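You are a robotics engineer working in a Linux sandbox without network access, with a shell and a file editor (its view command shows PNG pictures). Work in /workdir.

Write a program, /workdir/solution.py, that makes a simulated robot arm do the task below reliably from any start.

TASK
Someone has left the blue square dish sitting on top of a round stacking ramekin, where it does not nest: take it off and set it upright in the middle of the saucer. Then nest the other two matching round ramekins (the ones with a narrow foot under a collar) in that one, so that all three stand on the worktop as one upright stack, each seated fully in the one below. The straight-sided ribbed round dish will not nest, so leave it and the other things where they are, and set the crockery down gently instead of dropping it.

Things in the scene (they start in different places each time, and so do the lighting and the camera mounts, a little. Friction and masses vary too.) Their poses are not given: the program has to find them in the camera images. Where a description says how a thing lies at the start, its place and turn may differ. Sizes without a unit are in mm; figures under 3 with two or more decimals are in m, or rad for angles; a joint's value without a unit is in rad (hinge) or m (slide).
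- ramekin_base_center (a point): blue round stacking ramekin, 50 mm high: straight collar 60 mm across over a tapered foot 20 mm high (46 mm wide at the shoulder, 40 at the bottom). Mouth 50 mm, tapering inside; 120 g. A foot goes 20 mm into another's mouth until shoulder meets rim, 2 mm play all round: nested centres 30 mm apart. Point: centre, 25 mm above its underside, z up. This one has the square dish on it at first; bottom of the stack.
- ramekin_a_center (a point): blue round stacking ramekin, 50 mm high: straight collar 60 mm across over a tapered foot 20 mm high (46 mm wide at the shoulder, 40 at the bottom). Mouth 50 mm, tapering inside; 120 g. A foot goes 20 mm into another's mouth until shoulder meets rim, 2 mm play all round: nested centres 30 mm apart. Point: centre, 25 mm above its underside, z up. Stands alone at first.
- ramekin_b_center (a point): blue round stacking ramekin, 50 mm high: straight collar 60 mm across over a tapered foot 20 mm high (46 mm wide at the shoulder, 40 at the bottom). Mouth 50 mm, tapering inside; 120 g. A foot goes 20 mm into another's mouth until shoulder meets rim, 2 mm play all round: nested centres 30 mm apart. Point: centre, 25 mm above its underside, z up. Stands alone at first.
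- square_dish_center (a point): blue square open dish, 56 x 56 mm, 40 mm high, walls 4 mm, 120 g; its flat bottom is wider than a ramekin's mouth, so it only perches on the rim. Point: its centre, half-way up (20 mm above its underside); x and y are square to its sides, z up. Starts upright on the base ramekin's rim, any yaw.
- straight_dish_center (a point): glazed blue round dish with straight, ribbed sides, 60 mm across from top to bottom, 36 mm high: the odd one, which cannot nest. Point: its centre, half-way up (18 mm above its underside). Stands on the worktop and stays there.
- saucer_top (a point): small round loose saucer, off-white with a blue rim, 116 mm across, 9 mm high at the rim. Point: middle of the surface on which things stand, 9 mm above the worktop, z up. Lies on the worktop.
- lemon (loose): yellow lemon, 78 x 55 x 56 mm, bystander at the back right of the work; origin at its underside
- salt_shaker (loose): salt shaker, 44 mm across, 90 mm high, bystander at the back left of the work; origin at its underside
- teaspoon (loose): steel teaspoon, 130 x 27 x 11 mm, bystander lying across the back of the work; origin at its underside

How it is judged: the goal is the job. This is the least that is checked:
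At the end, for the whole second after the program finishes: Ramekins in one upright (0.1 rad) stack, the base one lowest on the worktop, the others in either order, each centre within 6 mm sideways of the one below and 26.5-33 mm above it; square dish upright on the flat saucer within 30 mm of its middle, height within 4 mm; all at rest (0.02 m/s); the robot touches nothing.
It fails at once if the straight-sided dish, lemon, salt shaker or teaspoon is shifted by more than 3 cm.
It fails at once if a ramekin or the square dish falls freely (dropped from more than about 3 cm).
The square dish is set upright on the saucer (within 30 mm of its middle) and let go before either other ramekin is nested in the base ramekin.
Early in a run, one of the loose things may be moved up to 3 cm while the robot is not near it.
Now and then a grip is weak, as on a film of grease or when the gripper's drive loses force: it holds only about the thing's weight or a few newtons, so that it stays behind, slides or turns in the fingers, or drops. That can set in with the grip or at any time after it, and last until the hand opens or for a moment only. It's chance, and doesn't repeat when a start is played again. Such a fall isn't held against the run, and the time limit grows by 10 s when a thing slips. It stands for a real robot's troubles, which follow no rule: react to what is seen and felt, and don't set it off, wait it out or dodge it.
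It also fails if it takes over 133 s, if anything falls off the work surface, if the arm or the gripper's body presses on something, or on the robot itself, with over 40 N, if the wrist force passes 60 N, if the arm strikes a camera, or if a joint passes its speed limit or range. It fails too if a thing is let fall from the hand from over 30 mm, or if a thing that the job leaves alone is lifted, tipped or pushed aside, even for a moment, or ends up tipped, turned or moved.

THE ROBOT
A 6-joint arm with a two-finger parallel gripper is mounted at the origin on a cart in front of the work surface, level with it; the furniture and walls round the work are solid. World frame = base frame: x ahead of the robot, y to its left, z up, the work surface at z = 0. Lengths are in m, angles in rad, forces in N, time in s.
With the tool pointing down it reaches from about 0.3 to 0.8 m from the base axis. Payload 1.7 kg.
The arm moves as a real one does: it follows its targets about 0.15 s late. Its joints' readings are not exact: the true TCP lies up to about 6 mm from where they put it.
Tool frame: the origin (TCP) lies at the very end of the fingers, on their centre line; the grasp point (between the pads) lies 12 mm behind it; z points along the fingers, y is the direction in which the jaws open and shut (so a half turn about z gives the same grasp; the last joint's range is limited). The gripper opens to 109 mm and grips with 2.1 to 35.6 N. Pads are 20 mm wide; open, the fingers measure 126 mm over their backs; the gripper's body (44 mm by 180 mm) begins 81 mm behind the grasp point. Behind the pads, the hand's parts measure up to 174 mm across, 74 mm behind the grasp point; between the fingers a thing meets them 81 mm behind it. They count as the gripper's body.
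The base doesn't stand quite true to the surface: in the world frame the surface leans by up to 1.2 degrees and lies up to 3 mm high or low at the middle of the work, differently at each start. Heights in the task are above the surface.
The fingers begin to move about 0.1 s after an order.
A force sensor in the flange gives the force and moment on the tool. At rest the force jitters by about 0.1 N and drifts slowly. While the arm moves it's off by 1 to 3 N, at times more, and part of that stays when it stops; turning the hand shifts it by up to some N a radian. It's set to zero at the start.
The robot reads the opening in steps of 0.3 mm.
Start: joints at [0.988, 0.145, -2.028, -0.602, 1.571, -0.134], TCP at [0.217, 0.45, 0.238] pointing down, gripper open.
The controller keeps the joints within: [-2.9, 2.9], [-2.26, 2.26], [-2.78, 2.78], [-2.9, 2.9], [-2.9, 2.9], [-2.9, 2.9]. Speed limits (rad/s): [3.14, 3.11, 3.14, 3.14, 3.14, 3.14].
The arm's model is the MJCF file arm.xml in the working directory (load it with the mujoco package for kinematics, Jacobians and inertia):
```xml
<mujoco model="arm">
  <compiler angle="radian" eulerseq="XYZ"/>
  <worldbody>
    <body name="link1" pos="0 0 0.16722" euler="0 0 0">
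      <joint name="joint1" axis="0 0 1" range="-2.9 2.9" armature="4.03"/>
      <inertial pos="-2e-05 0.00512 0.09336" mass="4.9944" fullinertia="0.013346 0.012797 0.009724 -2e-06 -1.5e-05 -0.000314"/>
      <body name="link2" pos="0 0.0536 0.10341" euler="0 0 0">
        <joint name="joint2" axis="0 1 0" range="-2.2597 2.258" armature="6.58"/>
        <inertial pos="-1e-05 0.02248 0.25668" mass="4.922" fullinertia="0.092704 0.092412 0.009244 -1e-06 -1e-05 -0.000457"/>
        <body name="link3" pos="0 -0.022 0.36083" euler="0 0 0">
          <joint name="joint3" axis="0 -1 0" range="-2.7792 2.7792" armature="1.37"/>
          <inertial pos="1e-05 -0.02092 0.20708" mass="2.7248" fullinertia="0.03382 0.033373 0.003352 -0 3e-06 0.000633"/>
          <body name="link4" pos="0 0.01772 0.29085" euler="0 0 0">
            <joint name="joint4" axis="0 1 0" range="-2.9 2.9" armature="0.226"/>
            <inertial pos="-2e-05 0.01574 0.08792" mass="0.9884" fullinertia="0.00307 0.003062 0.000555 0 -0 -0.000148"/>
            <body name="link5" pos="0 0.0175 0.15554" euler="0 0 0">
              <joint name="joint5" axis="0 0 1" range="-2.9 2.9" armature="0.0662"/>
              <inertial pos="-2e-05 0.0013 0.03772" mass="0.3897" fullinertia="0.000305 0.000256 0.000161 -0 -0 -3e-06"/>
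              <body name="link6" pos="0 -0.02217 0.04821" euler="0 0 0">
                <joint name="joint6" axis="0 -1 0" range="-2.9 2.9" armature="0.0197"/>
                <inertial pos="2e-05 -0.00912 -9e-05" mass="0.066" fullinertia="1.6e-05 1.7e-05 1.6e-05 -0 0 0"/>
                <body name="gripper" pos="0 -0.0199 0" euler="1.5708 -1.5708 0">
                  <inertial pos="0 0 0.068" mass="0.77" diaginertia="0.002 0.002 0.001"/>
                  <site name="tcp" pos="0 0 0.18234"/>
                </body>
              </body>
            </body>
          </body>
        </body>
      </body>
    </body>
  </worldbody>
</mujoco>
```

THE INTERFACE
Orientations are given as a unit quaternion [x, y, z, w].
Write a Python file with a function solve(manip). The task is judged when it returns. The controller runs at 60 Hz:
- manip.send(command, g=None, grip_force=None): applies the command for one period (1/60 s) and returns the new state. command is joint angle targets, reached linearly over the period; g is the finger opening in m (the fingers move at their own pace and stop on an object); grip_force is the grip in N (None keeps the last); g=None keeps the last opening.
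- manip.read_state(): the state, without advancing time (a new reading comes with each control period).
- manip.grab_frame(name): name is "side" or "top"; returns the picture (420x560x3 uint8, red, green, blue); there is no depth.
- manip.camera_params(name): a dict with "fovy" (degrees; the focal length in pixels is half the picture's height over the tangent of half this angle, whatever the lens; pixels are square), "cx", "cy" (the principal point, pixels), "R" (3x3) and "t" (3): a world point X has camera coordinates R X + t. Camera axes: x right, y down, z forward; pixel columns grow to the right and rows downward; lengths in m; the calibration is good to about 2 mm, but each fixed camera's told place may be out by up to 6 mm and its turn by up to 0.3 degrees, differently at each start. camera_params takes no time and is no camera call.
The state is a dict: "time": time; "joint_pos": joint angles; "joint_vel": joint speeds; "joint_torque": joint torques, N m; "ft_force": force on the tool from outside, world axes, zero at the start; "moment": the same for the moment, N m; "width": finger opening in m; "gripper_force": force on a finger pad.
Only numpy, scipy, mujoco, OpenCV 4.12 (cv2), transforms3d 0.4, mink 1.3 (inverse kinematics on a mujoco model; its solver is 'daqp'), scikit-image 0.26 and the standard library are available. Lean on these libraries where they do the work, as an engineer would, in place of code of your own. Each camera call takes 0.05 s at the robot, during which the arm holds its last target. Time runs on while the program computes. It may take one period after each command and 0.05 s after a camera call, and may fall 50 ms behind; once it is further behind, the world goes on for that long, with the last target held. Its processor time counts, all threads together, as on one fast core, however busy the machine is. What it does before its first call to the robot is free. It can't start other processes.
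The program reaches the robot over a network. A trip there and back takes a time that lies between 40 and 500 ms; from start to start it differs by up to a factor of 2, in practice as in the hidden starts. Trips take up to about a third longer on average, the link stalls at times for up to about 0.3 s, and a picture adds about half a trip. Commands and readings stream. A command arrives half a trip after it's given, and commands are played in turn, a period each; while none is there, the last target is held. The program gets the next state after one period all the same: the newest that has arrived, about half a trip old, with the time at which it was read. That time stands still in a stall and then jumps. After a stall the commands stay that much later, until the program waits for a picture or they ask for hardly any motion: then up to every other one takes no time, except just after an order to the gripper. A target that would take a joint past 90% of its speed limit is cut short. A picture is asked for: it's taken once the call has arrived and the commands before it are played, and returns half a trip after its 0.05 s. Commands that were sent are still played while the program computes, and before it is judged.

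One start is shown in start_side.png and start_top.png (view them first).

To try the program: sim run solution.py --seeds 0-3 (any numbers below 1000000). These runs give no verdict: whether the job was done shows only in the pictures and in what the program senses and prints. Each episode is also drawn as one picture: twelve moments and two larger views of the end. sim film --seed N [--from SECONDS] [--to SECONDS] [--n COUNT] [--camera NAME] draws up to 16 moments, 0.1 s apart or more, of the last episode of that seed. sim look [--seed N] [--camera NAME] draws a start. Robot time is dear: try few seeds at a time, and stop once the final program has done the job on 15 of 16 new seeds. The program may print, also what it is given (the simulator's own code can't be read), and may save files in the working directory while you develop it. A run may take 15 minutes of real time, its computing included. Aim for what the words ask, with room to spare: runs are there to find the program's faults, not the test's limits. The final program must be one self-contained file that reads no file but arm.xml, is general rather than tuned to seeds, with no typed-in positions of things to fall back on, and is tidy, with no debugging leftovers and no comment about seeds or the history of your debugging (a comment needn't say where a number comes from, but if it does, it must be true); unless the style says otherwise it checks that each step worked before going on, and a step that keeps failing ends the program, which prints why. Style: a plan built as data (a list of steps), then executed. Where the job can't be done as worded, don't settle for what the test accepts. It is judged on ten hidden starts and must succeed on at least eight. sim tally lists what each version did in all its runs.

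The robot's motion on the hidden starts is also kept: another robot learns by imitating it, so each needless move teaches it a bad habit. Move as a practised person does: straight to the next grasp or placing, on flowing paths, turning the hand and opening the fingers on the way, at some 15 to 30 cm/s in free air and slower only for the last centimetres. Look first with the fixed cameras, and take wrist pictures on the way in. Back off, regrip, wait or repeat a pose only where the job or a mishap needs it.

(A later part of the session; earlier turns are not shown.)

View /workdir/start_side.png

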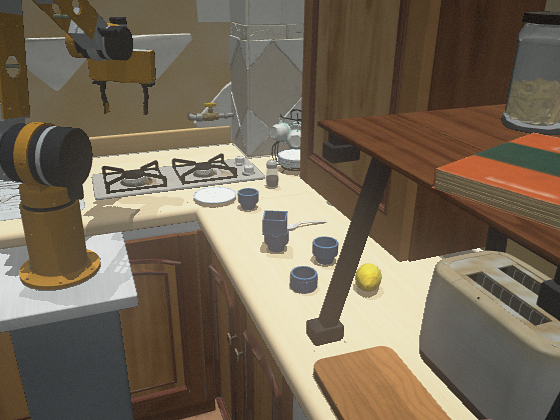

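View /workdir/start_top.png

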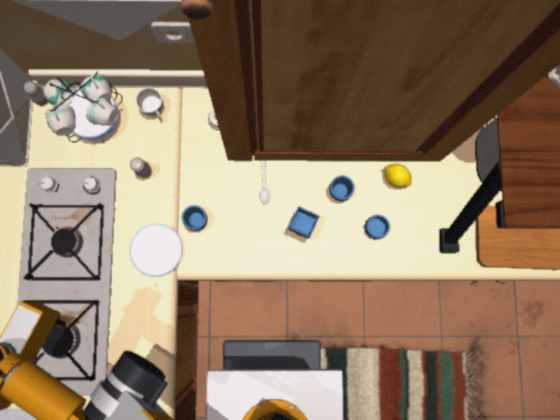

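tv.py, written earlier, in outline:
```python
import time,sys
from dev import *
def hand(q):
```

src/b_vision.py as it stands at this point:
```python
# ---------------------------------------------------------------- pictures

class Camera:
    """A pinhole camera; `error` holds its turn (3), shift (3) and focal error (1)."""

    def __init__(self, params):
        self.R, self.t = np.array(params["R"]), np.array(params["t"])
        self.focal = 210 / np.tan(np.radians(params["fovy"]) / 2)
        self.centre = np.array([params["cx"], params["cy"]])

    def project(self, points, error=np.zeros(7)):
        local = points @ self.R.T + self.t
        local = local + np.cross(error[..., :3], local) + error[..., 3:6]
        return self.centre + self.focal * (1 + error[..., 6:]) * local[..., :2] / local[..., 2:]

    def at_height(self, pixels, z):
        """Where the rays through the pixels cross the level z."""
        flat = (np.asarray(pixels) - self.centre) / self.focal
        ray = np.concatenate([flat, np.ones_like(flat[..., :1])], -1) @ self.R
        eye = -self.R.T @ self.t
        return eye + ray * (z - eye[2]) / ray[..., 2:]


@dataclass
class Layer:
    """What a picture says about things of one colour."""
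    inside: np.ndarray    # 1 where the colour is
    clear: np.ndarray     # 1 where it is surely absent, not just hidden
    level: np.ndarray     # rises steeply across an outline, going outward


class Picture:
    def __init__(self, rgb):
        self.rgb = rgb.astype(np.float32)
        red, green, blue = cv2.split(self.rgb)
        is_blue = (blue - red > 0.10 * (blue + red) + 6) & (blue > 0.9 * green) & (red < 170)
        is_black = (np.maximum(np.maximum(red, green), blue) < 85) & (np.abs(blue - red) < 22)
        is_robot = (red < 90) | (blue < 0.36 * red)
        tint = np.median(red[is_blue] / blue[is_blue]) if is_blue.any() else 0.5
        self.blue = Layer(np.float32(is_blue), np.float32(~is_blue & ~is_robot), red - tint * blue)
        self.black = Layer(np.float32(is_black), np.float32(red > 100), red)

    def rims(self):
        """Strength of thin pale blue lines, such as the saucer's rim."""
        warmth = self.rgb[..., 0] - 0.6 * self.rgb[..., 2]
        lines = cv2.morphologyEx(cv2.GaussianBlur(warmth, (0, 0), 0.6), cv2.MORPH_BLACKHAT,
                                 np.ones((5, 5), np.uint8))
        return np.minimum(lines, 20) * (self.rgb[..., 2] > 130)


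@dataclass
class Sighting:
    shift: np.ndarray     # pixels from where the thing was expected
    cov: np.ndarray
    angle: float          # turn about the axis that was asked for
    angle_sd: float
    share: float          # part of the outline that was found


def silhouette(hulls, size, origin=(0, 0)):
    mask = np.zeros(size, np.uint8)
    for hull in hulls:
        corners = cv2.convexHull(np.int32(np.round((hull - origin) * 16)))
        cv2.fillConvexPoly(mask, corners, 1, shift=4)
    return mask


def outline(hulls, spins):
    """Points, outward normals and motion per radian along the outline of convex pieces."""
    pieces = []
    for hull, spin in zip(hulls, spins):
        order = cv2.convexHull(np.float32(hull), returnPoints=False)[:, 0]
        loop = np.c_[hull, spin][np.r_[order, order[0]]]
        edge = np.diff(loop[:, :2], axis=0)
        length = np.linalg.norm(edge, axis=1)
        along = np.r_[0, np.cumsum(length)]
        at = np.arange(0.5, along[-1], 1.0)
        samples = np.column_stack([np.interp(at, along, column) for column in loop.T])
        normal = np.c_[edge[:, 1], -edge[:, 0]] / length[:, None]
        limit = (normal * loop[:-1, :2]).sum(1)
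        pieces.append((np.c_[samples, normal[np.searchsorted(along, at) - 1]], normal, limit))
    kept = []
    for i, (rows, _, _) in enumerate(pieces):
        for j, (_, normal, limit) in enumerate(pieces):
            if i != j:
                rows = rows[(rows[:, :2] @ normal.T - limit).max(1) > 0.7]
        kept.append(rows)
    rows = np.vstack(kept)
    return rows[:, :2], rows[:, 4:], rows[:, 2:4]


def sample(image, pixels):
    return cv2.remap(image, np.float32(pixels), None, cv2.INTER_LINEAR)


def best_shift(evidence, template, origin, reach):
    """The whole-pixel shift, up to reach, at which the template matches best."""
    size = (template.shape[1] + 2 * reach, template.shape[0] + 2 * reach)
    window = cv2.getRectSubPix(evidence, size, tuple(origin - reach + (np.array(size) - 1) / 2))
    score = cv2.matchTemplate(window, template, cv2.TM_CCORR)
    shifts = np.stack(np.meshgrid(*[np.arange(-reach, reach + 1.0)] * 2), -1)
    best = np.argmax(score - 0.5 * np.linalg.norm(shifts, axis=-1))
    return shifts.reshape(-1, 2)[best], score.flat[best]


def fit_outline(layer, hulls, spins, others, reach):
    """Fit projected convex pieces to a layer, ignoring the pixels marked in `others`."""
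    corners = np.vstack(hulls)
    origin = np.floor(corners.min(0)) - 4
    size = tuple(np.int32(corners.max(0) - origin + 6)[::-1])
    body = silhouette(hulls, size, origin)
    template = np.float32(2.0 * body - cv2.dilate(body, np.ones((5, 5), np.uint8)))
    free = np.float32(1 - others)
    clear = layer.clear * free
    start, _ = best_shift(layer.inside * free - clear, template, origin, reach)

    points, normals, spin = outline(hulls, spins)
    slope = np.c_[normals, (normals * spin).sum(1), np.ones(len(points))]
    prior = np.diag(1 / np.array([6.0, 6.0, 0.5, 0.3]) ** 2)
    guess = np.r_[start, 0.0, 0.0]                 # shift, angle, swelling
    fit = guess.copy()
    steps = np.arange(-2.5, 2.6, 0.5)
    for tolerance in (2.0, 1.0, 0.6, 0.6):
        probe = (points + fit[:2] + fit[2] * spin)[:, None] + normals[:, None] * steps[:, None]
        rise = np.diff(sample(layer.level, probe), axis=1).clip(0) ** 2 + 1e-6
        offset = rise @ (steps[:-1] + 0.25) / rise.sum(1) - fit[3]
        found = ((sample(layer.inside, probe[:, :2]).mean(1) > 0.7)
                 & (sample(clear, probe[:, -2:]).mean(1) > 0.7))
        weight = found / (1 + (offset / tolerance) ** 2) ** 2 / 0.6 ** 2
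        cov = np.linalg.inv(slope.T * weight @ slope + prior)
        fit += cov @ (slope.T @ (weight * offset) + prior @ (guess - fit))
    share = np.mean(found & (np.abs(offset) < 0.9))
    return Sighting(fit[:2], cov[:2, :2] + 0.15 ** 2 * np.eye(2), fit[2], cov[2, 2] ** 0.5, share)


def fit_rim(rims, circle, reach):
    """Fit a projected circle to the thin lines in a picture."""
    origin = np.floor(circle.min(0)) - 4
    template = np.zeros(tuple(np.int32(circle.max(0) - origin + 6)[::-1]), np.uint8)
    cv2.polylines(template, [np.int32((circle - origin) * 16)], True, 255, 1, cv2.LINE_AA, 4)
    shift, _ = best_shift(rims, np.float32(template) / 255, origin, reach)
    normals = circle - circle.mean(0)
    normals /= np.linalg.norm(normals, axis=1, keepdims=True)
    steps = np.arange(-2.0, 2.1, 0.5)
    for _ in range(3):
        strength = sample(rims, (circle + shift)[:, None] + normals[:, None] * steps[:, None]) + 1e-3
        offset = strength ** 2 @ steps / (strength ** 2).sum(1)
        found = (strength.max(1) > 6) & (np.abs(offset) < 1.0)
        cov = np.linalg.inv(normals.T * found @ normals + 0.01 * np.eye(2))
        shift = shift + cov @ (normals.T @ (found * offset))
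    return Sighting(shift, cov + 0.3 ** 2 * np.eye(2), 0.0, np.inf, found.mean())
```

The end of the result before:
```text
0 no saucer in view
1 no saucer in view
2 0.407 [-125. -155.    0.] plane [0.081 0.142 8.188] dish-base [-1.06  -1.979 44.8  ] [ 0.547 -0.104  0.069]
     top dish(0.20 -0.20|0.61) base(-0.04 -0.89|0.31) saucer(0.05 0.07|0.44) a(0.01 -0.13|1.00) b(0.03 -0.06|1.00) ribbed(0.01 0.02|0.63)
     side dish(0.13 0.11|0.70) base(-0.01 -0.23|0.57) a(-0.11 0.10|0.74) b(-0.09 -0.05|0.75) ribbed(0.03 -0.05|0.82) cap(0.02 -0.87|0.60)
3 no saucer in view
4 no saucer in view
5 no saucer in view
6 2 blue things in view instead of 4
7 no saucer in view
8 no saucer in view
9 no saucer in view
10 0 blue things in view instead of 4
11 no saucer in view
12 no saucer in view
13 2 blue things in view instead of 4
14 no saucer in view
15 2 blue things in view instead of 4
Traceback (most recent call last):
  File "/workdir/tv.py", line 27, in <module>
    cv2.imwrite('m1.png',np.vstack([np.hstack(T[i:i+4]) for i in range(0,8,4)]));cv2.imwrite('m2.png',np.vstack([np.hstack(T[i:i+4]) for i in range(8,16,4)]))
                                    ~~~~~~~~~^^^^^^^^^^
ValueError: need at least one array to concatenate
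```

```bash
cd /workdir; python -c "
from tv import *
T=[]
for i in (0,4,6,10,13,15):
  rgb=D[i]['im']['top'][0];p=Picture(rgb)
  f=rgb.astype(np.float32);r,g,b=cv2.split(f)
  a=np.hstack([rgb[150:290,110:450,::-1],cv2.cvtColor(np.uint8(p.blue.inside*255)[150:290,110:450],8),cv2.cvtColor(np.uint8(p.rims()*12)[150:290,110:450],8)])
  T.append(a)
  m=cv2.erode(np.uint8((b>r)&(r<150))[150:290,110:450],np.ones((3,3)))>0
  print(i,np.percentile(f[150:290,110:450][m],[10,50,90],axis=0).tolist(),np.median(f[150:260,200:400].reshape(-1,3),0))
cv2.imwrite('m1.png',cv2.resize(np.vstack(T),None,fx=1.7,fy=1.7))
for i,d in enumerate(D):
  f=d['im']['side'][0].astype(float)[160:310,190:350];r,g,b=cv2.split(f)
  m=cv2.erode(np.uint8((b>r+5)&(r<150)),np.ones((3,3)))>0
  print(i,np.percentile(f[m],[10,50,90],axis=0).tolist(),np.median(f.reshape(-1,3),0), np.median(d['im']['side'][0][230:250,352:358].reshape(-1,3),0))
"
```

View /workdir/m1.png

```text
0 [[42.0, 62.0, 74.0], [78.0, 114.0, 136.0], [96.0, 142.0, 170.0]] [249. 226. 168.]
4 [[41.20000000000002, 62.0, 80.20000000000002], [86.0, 132.0, 169.0], [100.0, 152.0, 196.0]] [238. 236. 219.]
6 [[73.0, 81.0, 92.0], [102.5, 136.0, 172.5], [117.0, 157.0, 201.0]] [228. 223. 211.]
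10 [[74.80000000000001, 80.0, 94.0], [105.0, 118.0, 146.0], [116.20000000000005, 127.0, 157.0]] [249. 225. 175.]
13 [[91.0, 90.0, 102.0], [111.0, 133.0, 169.0], [124.0, 151.0, 194.0]] [248. 230. 188.]
15 [[84.0, 92.0, 101.0], [120.0, 152.0, 187.0], [136.0, 178.0, 222.0]] [237. 233. 221.]
0 [[60.0, 86.0, 100.0], [68.0, 96.0, 113.0], [79.0, 112.0, 132.0]] [225. 208. 176.] [38. 38. 40.]
1 [[57.0, 81.0, 99.0], [61.0, 85.0, 104.0], [68.0, 94.0, 115.10000000000014]] [201. 194. 175.] [33. 35. 38.]
2 [[55.0, 78.0, 94.0], [65.0, 93.0, 112.0], [72.0, 103.0, 124.0]] [206. 199. 178.] [34.  35.5 38. ]
3 [[49.0, 68.0, 84.0], [54.0, 72.0, 89.0], [65.0, 88.0, 109.40000000000009]] [217. 208. 185.] [31. 32. 34.]
4 [[74.0, 85.0, 87.0], [79.0, 91.0, 96.0], [86.0, 103.90000000000009, 114.0]] [206. 199. 178.] [59. 57. 48.]
5 [[41.0, 57.30000000000001, 69.0], [52.0, 74.0, 88.0], [66.0, 92.0, 111.0]] [231. 224. 183.] [27. 27. 29.]
6 [[50.0, 74.0, 96.0], [58.0, 84.0, 109.0], [74.0, 108.0, 142.0]] [237. 229. 200.] [32. 34. 38.]
7 [[48.0, 64.0, 79.0], [56.0, 73.0, 87.0], [71.0, 89.0, 106.0]] [194. 192. 171.] [73. 67. 57.]
8 [[86.0, 95.0, 98.0], [94.0, 104.0, 104.0], [100.0, 113.0, 115.0]] [235. 226. 178.] [235. 231. 183.]
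9 [[81.0, 85.0, 93.0], [85.0, 90.0, 99.0], [91.0, 100.0, 113.70000000000005]] [170. 155. 133.] [238. 229. 191.]
10 [[110.0, 112.0, 121.0], [123.0, 124.0, 135.0], [132.0, 134.0, 145.0]] [237. 221. 177.] [92.  74.5 63. ]
11 [[104.0, 110.0, 120.0], [111.0, 122.0, 137.0], [116.0, 128.0, 145.0]] [185. 175. 159.] [86. 73. 64.]
12 [[41.0, 60.0, 74.0], [48.0, 69.0, 85.0], [65.0, 97.0, 119.0]] [195. 191. 177.] [81. 62. 42.]
13 [[53.0, 74.0, 96.0], [58.0, 81.0, 105.0], [69.0, 96.0, 123.0]] [227. 214. 189.] [241. 229. 194.]
14 [[54.0, 74.0, 88.0], [70.0, 98.0, 119.0], [80.0, 112.0, 136.0]] [241. 227. 186.] [42.  42.5 45. ]
15 [[50.0, 70.0, 88.0], [57.0, 79.0, 98.0], [71.0, 99.40000000000009, 125.0]] [194. 193. 179.] [234. 232. 194.]
```

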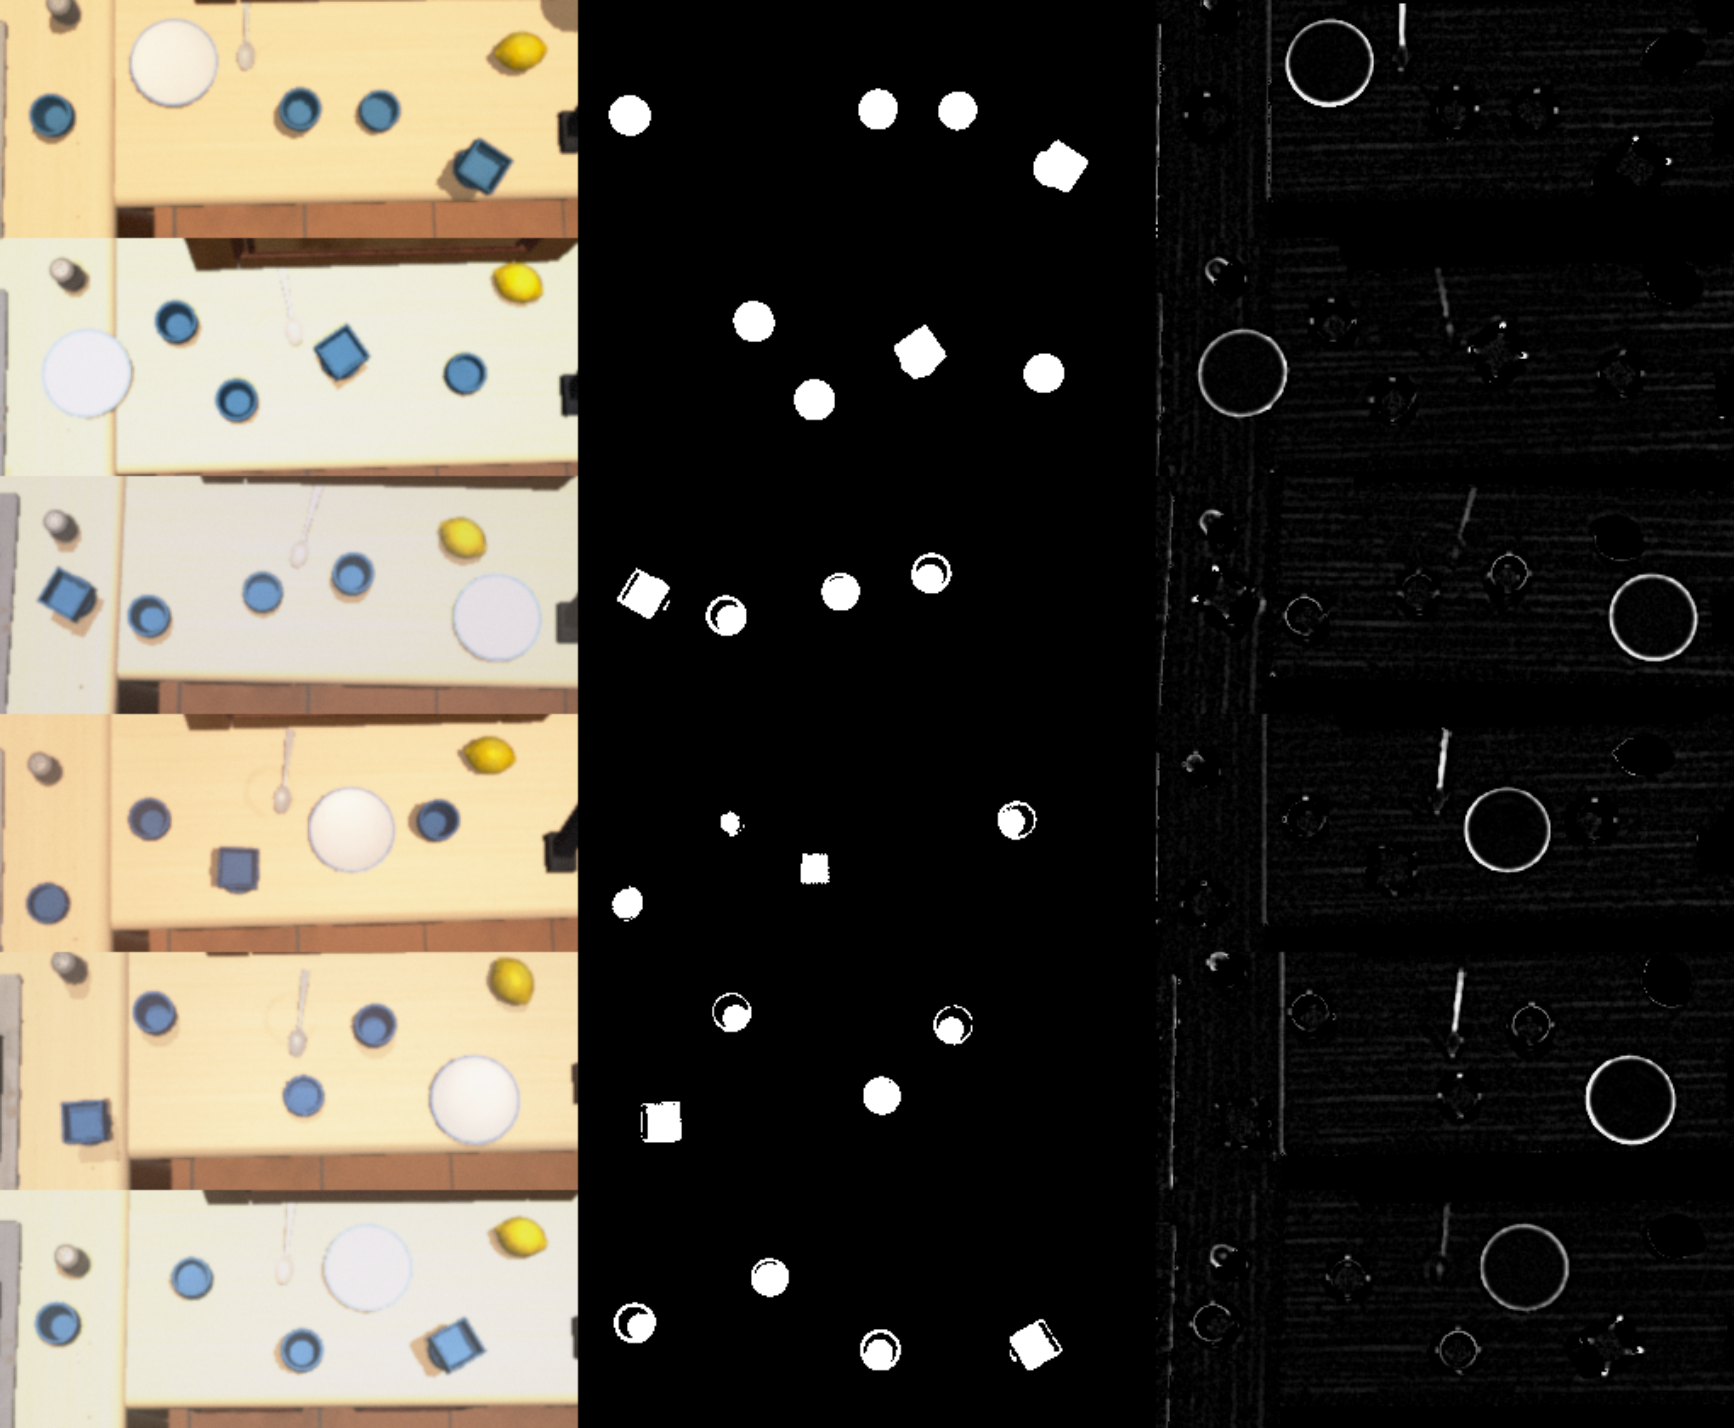

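```bash
cd /workdir; python -c "
from tv import *
T=[D[i]['im']['side'][0][...,::-1] for i in (4,8,9,10,11,7)]+[D[i]['im']['top'][0][...,::-1] for i in (6,10,13)]
cv2.imwrite('m1.png',np.vstack([np.hstack(T[i:i+3]) for i in(0,3,6)]))
for i in (0,4,6,10):
  cam=Camera(D[i]['par']['top']);p=Picture(D[i]['im']['top'][0]);area=work_area(cam,(420,560))
  for r in (.054,.055,.056,.057,.058):
    s=fit_rim(p.rims()*area,cam.project(np.r_[.48,0,0]+ring(r,.009,48)),170);print(i,r,s.shift,s.share)
"
```

View /workdir/m1.png

```text
0 0.054 [-65.946 -30.094] 0.3541666666666667
0 0.055 [-65.917 -30.564] 0.375
0 0.056 [-66.023 -31.119] 0.4375
0 0.057 [-65.781 -31.532] 0.5
0 0.058 [-65.383 -31.883] 0.5625
4 0.054 [-110.966   -7.137] 0.375
4 0.055 [-111.448   -7.178] 0.3958333333333333
4 0.056 [-111.958   -7.24 ] 0.4375
4 0.057 [-112.473   -7.172] 0.4791666666666667
4 0.058 [-113.026   -7.061] 0.5416666666666666
6 0.054 [131.011  11.599] 0.3541666666666667
6 0.055 [130.993  10.939] 0.375
6 0.056 [130.636  10.702] 0.4166666666666667
6 0.057 [130.121  10.619] 0.4583333333333333
6 0.058 [129.922  10.072] 0.4791666666666667
10 0.054 [43.248 -8.039] 0.3333333333333333
10 0.055 [44.319 -7.297] 0.3333333333333333
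10 0.056 [44.088 -8.208] 0.3958333333333333
10 0.057 [44.345 -9.158] 0.4791666666666667
10 0.058 [44.882 -9.239] 0.5625
```

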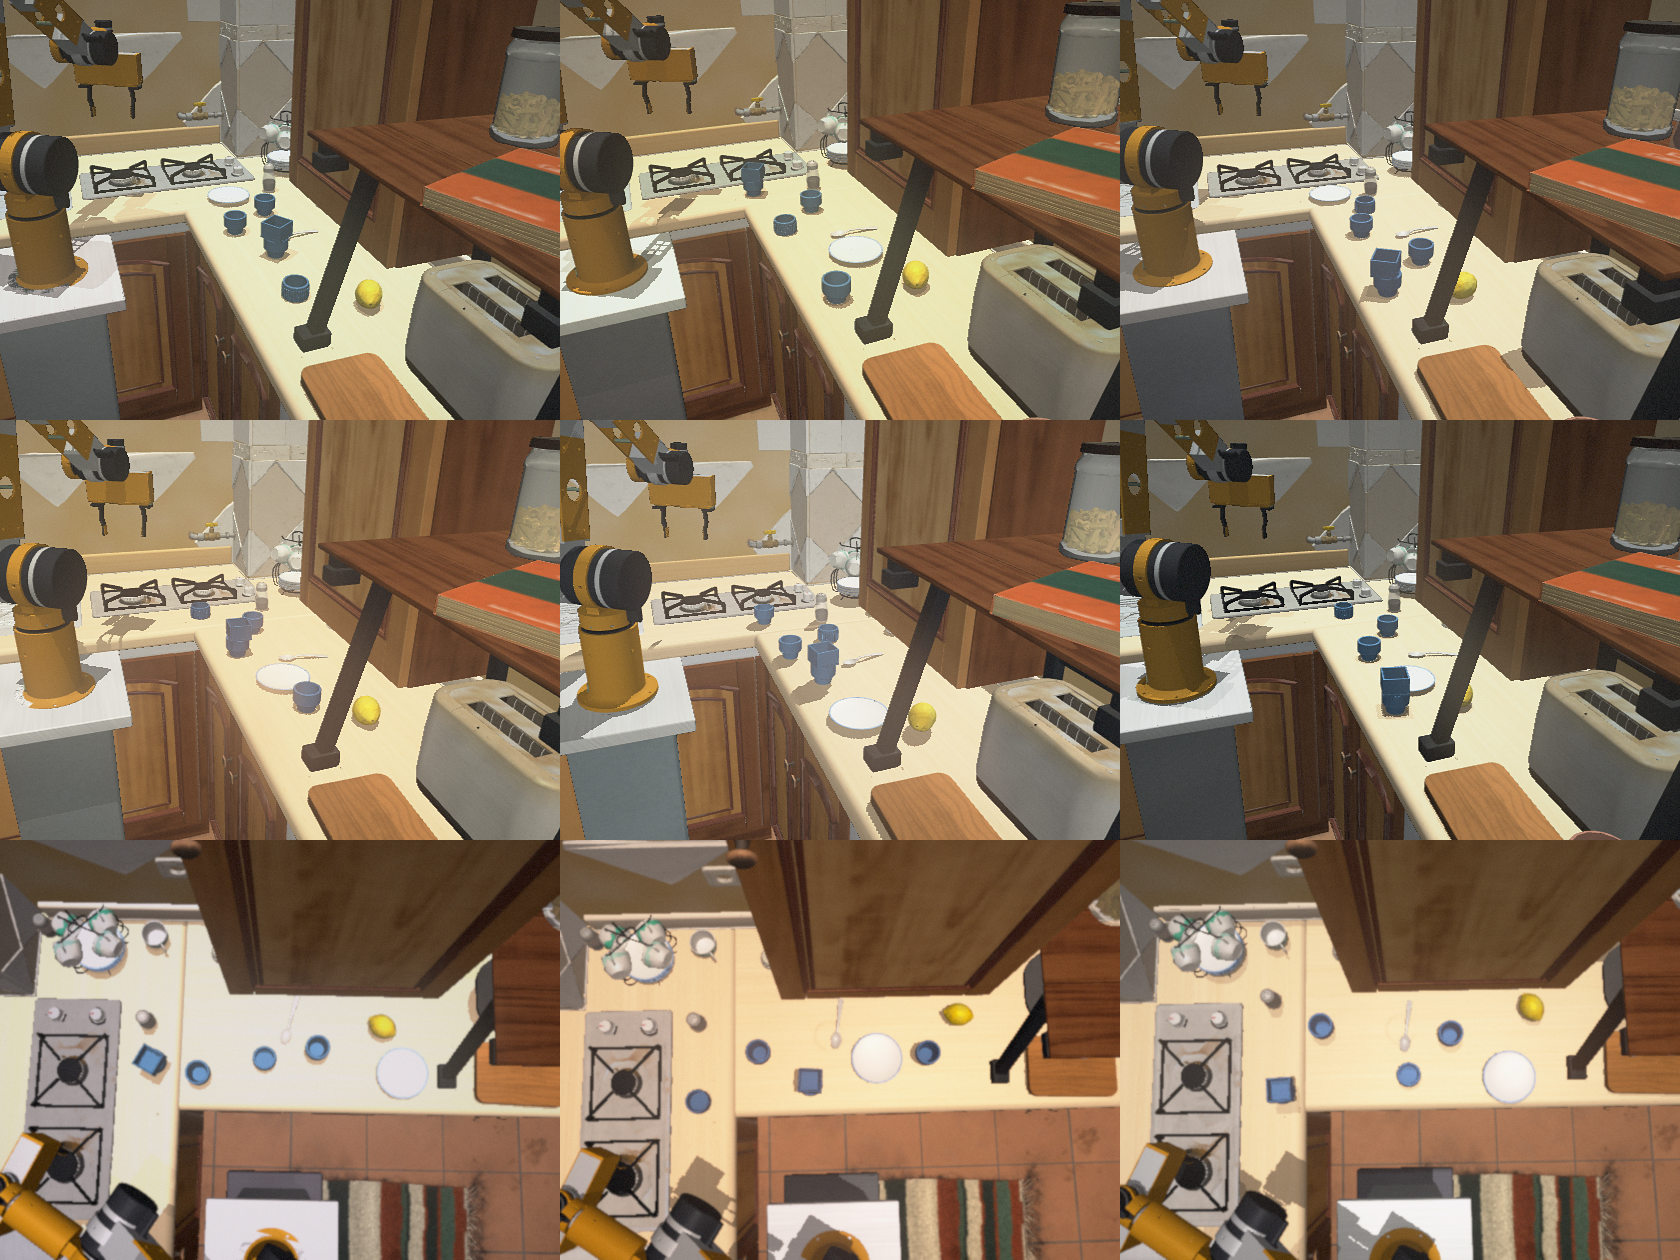

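```bash
cd /workdir; python - <<'E'
s=open('src/b_vision.py').read()
a=s.index('class Picture');b=s.index('    def rims')
s=s[:a]+'''class Picture:
    def __init__(self, rgb):
        self.rgb = rgb.astype(np.float32)
        bright = self.rgb[..., 0]
        # Glare lays a warm veil over parts of a picture: it shows as a lift of the darkest tones.
        darkest = cv2.erode(cv2.blur(bright, (3, 3)), np.ones((41, 41), np.uint8))
        veil = cv2.blur((darkest - 35).clip(0, 80), (15, 15))
        red, green, blue = (self.rgb[..., i] - share * veil for i, share in enumerate((1.0, 0.8, 0.6)))
        is_blue = (blue - red > 0.08 * (blue + red) + 8) & (blue > 0.9 * green) & (bright < 165)
        is_black = (np.maximum(red, blue) < 80) & (np.abs(blue - red) < 20)
        is_robot = (red < 70) | (blue < 0.4 * red)
        tint = np.median(red[is_blue] / blue[is_blue]) if is_blue.any() else 0.5
        self.blue = Layer(np.float32(is_blue), np.float32(~is_blue & ~is_robot), red - tint * blue)
        self.black = Layer(np.float32(is_black), np.float32(red > 90), red)

'''+s[b:]
open('src/b_vision.py','w').write(s)
E
python -c "
from tv import *
def vis(p,l): return np.uint8(np.dstack([l.inside*255,l.clear*150,l.clear*150]))
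T=[]
for i in (0,4,6,10,13,15):
  p=Picture(D[i]['im']['top'][0]);T.append(vis(p,p.blue)[140:290,100:470])
A=np.vstack([np.hstack(T[:3]),np.hstack(T[3:])])
T=[]
for i in (0,4,8,9,10,11):
  p=Picture(D[i]['im']['side'][0]);T.append(vis(p,p.blue)[150:320,170:355])
o=pickle.load(open(sorted(glob.glob('data/p_*'))[-1],'rb'))
U=[];V=[]
for ims,_,_ in o['shots'][:3]:
  p=Picture(ims['side']);U.append(vis(p,p.blue)[100:290,170:355]);U.append(vis(p,p.black)[30:220,170:355])
  p=Picture(ims['top']);V.append(vis(p,p.black)[140:290,60:430])
cv2.imwrite('m1.png',cv2.resize(np.vstack([A,np.hstack(T),np.hstack(U),np.hstack(V)]),None,fx=1.6,fy=1.6))
for i in (0,4,6,10):
  cam=Camera(D[i]['par']['top']);p=Picture(D[i]['im']['top'][0]);area=work_area(cam,(420,560))
  print([round(fit_rim(p.rims()*area,cam.project(np.r_[.48,0,0]+ring(r,.009,48)),170).share,2) for r in np.arange(.058,.066,.001)])
"
```

View /workdir/m1.png

```text
[np.float64(0.56), np.float64(0.81), np.float64(1.0), np.float64(1.0), np.float64(0.77), np.float64(0.52), np.float64(0.46), np.float64(0.4)]
[np.float64(0.54), np.float64(0.67), np.float64(1.0), np.float64(1.0), np.float64(1.0), np.float64(0.67), np.float64(0.54), np.float64(0.44)]
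[np.float64(0.48), np.float64(0.56), np.float64(0.75), np.float64(1.0), np.float64(1.0), np.float64(1.0), np.float64(0.62), np.float64(0.54)]
[np.float64(0.56), np.float64(0.79), np.float64(1.0), np.float64(1.0), np.float64(1.0), np.float64(0.56), np.float64(0.46), np.float64(0.42)]
```

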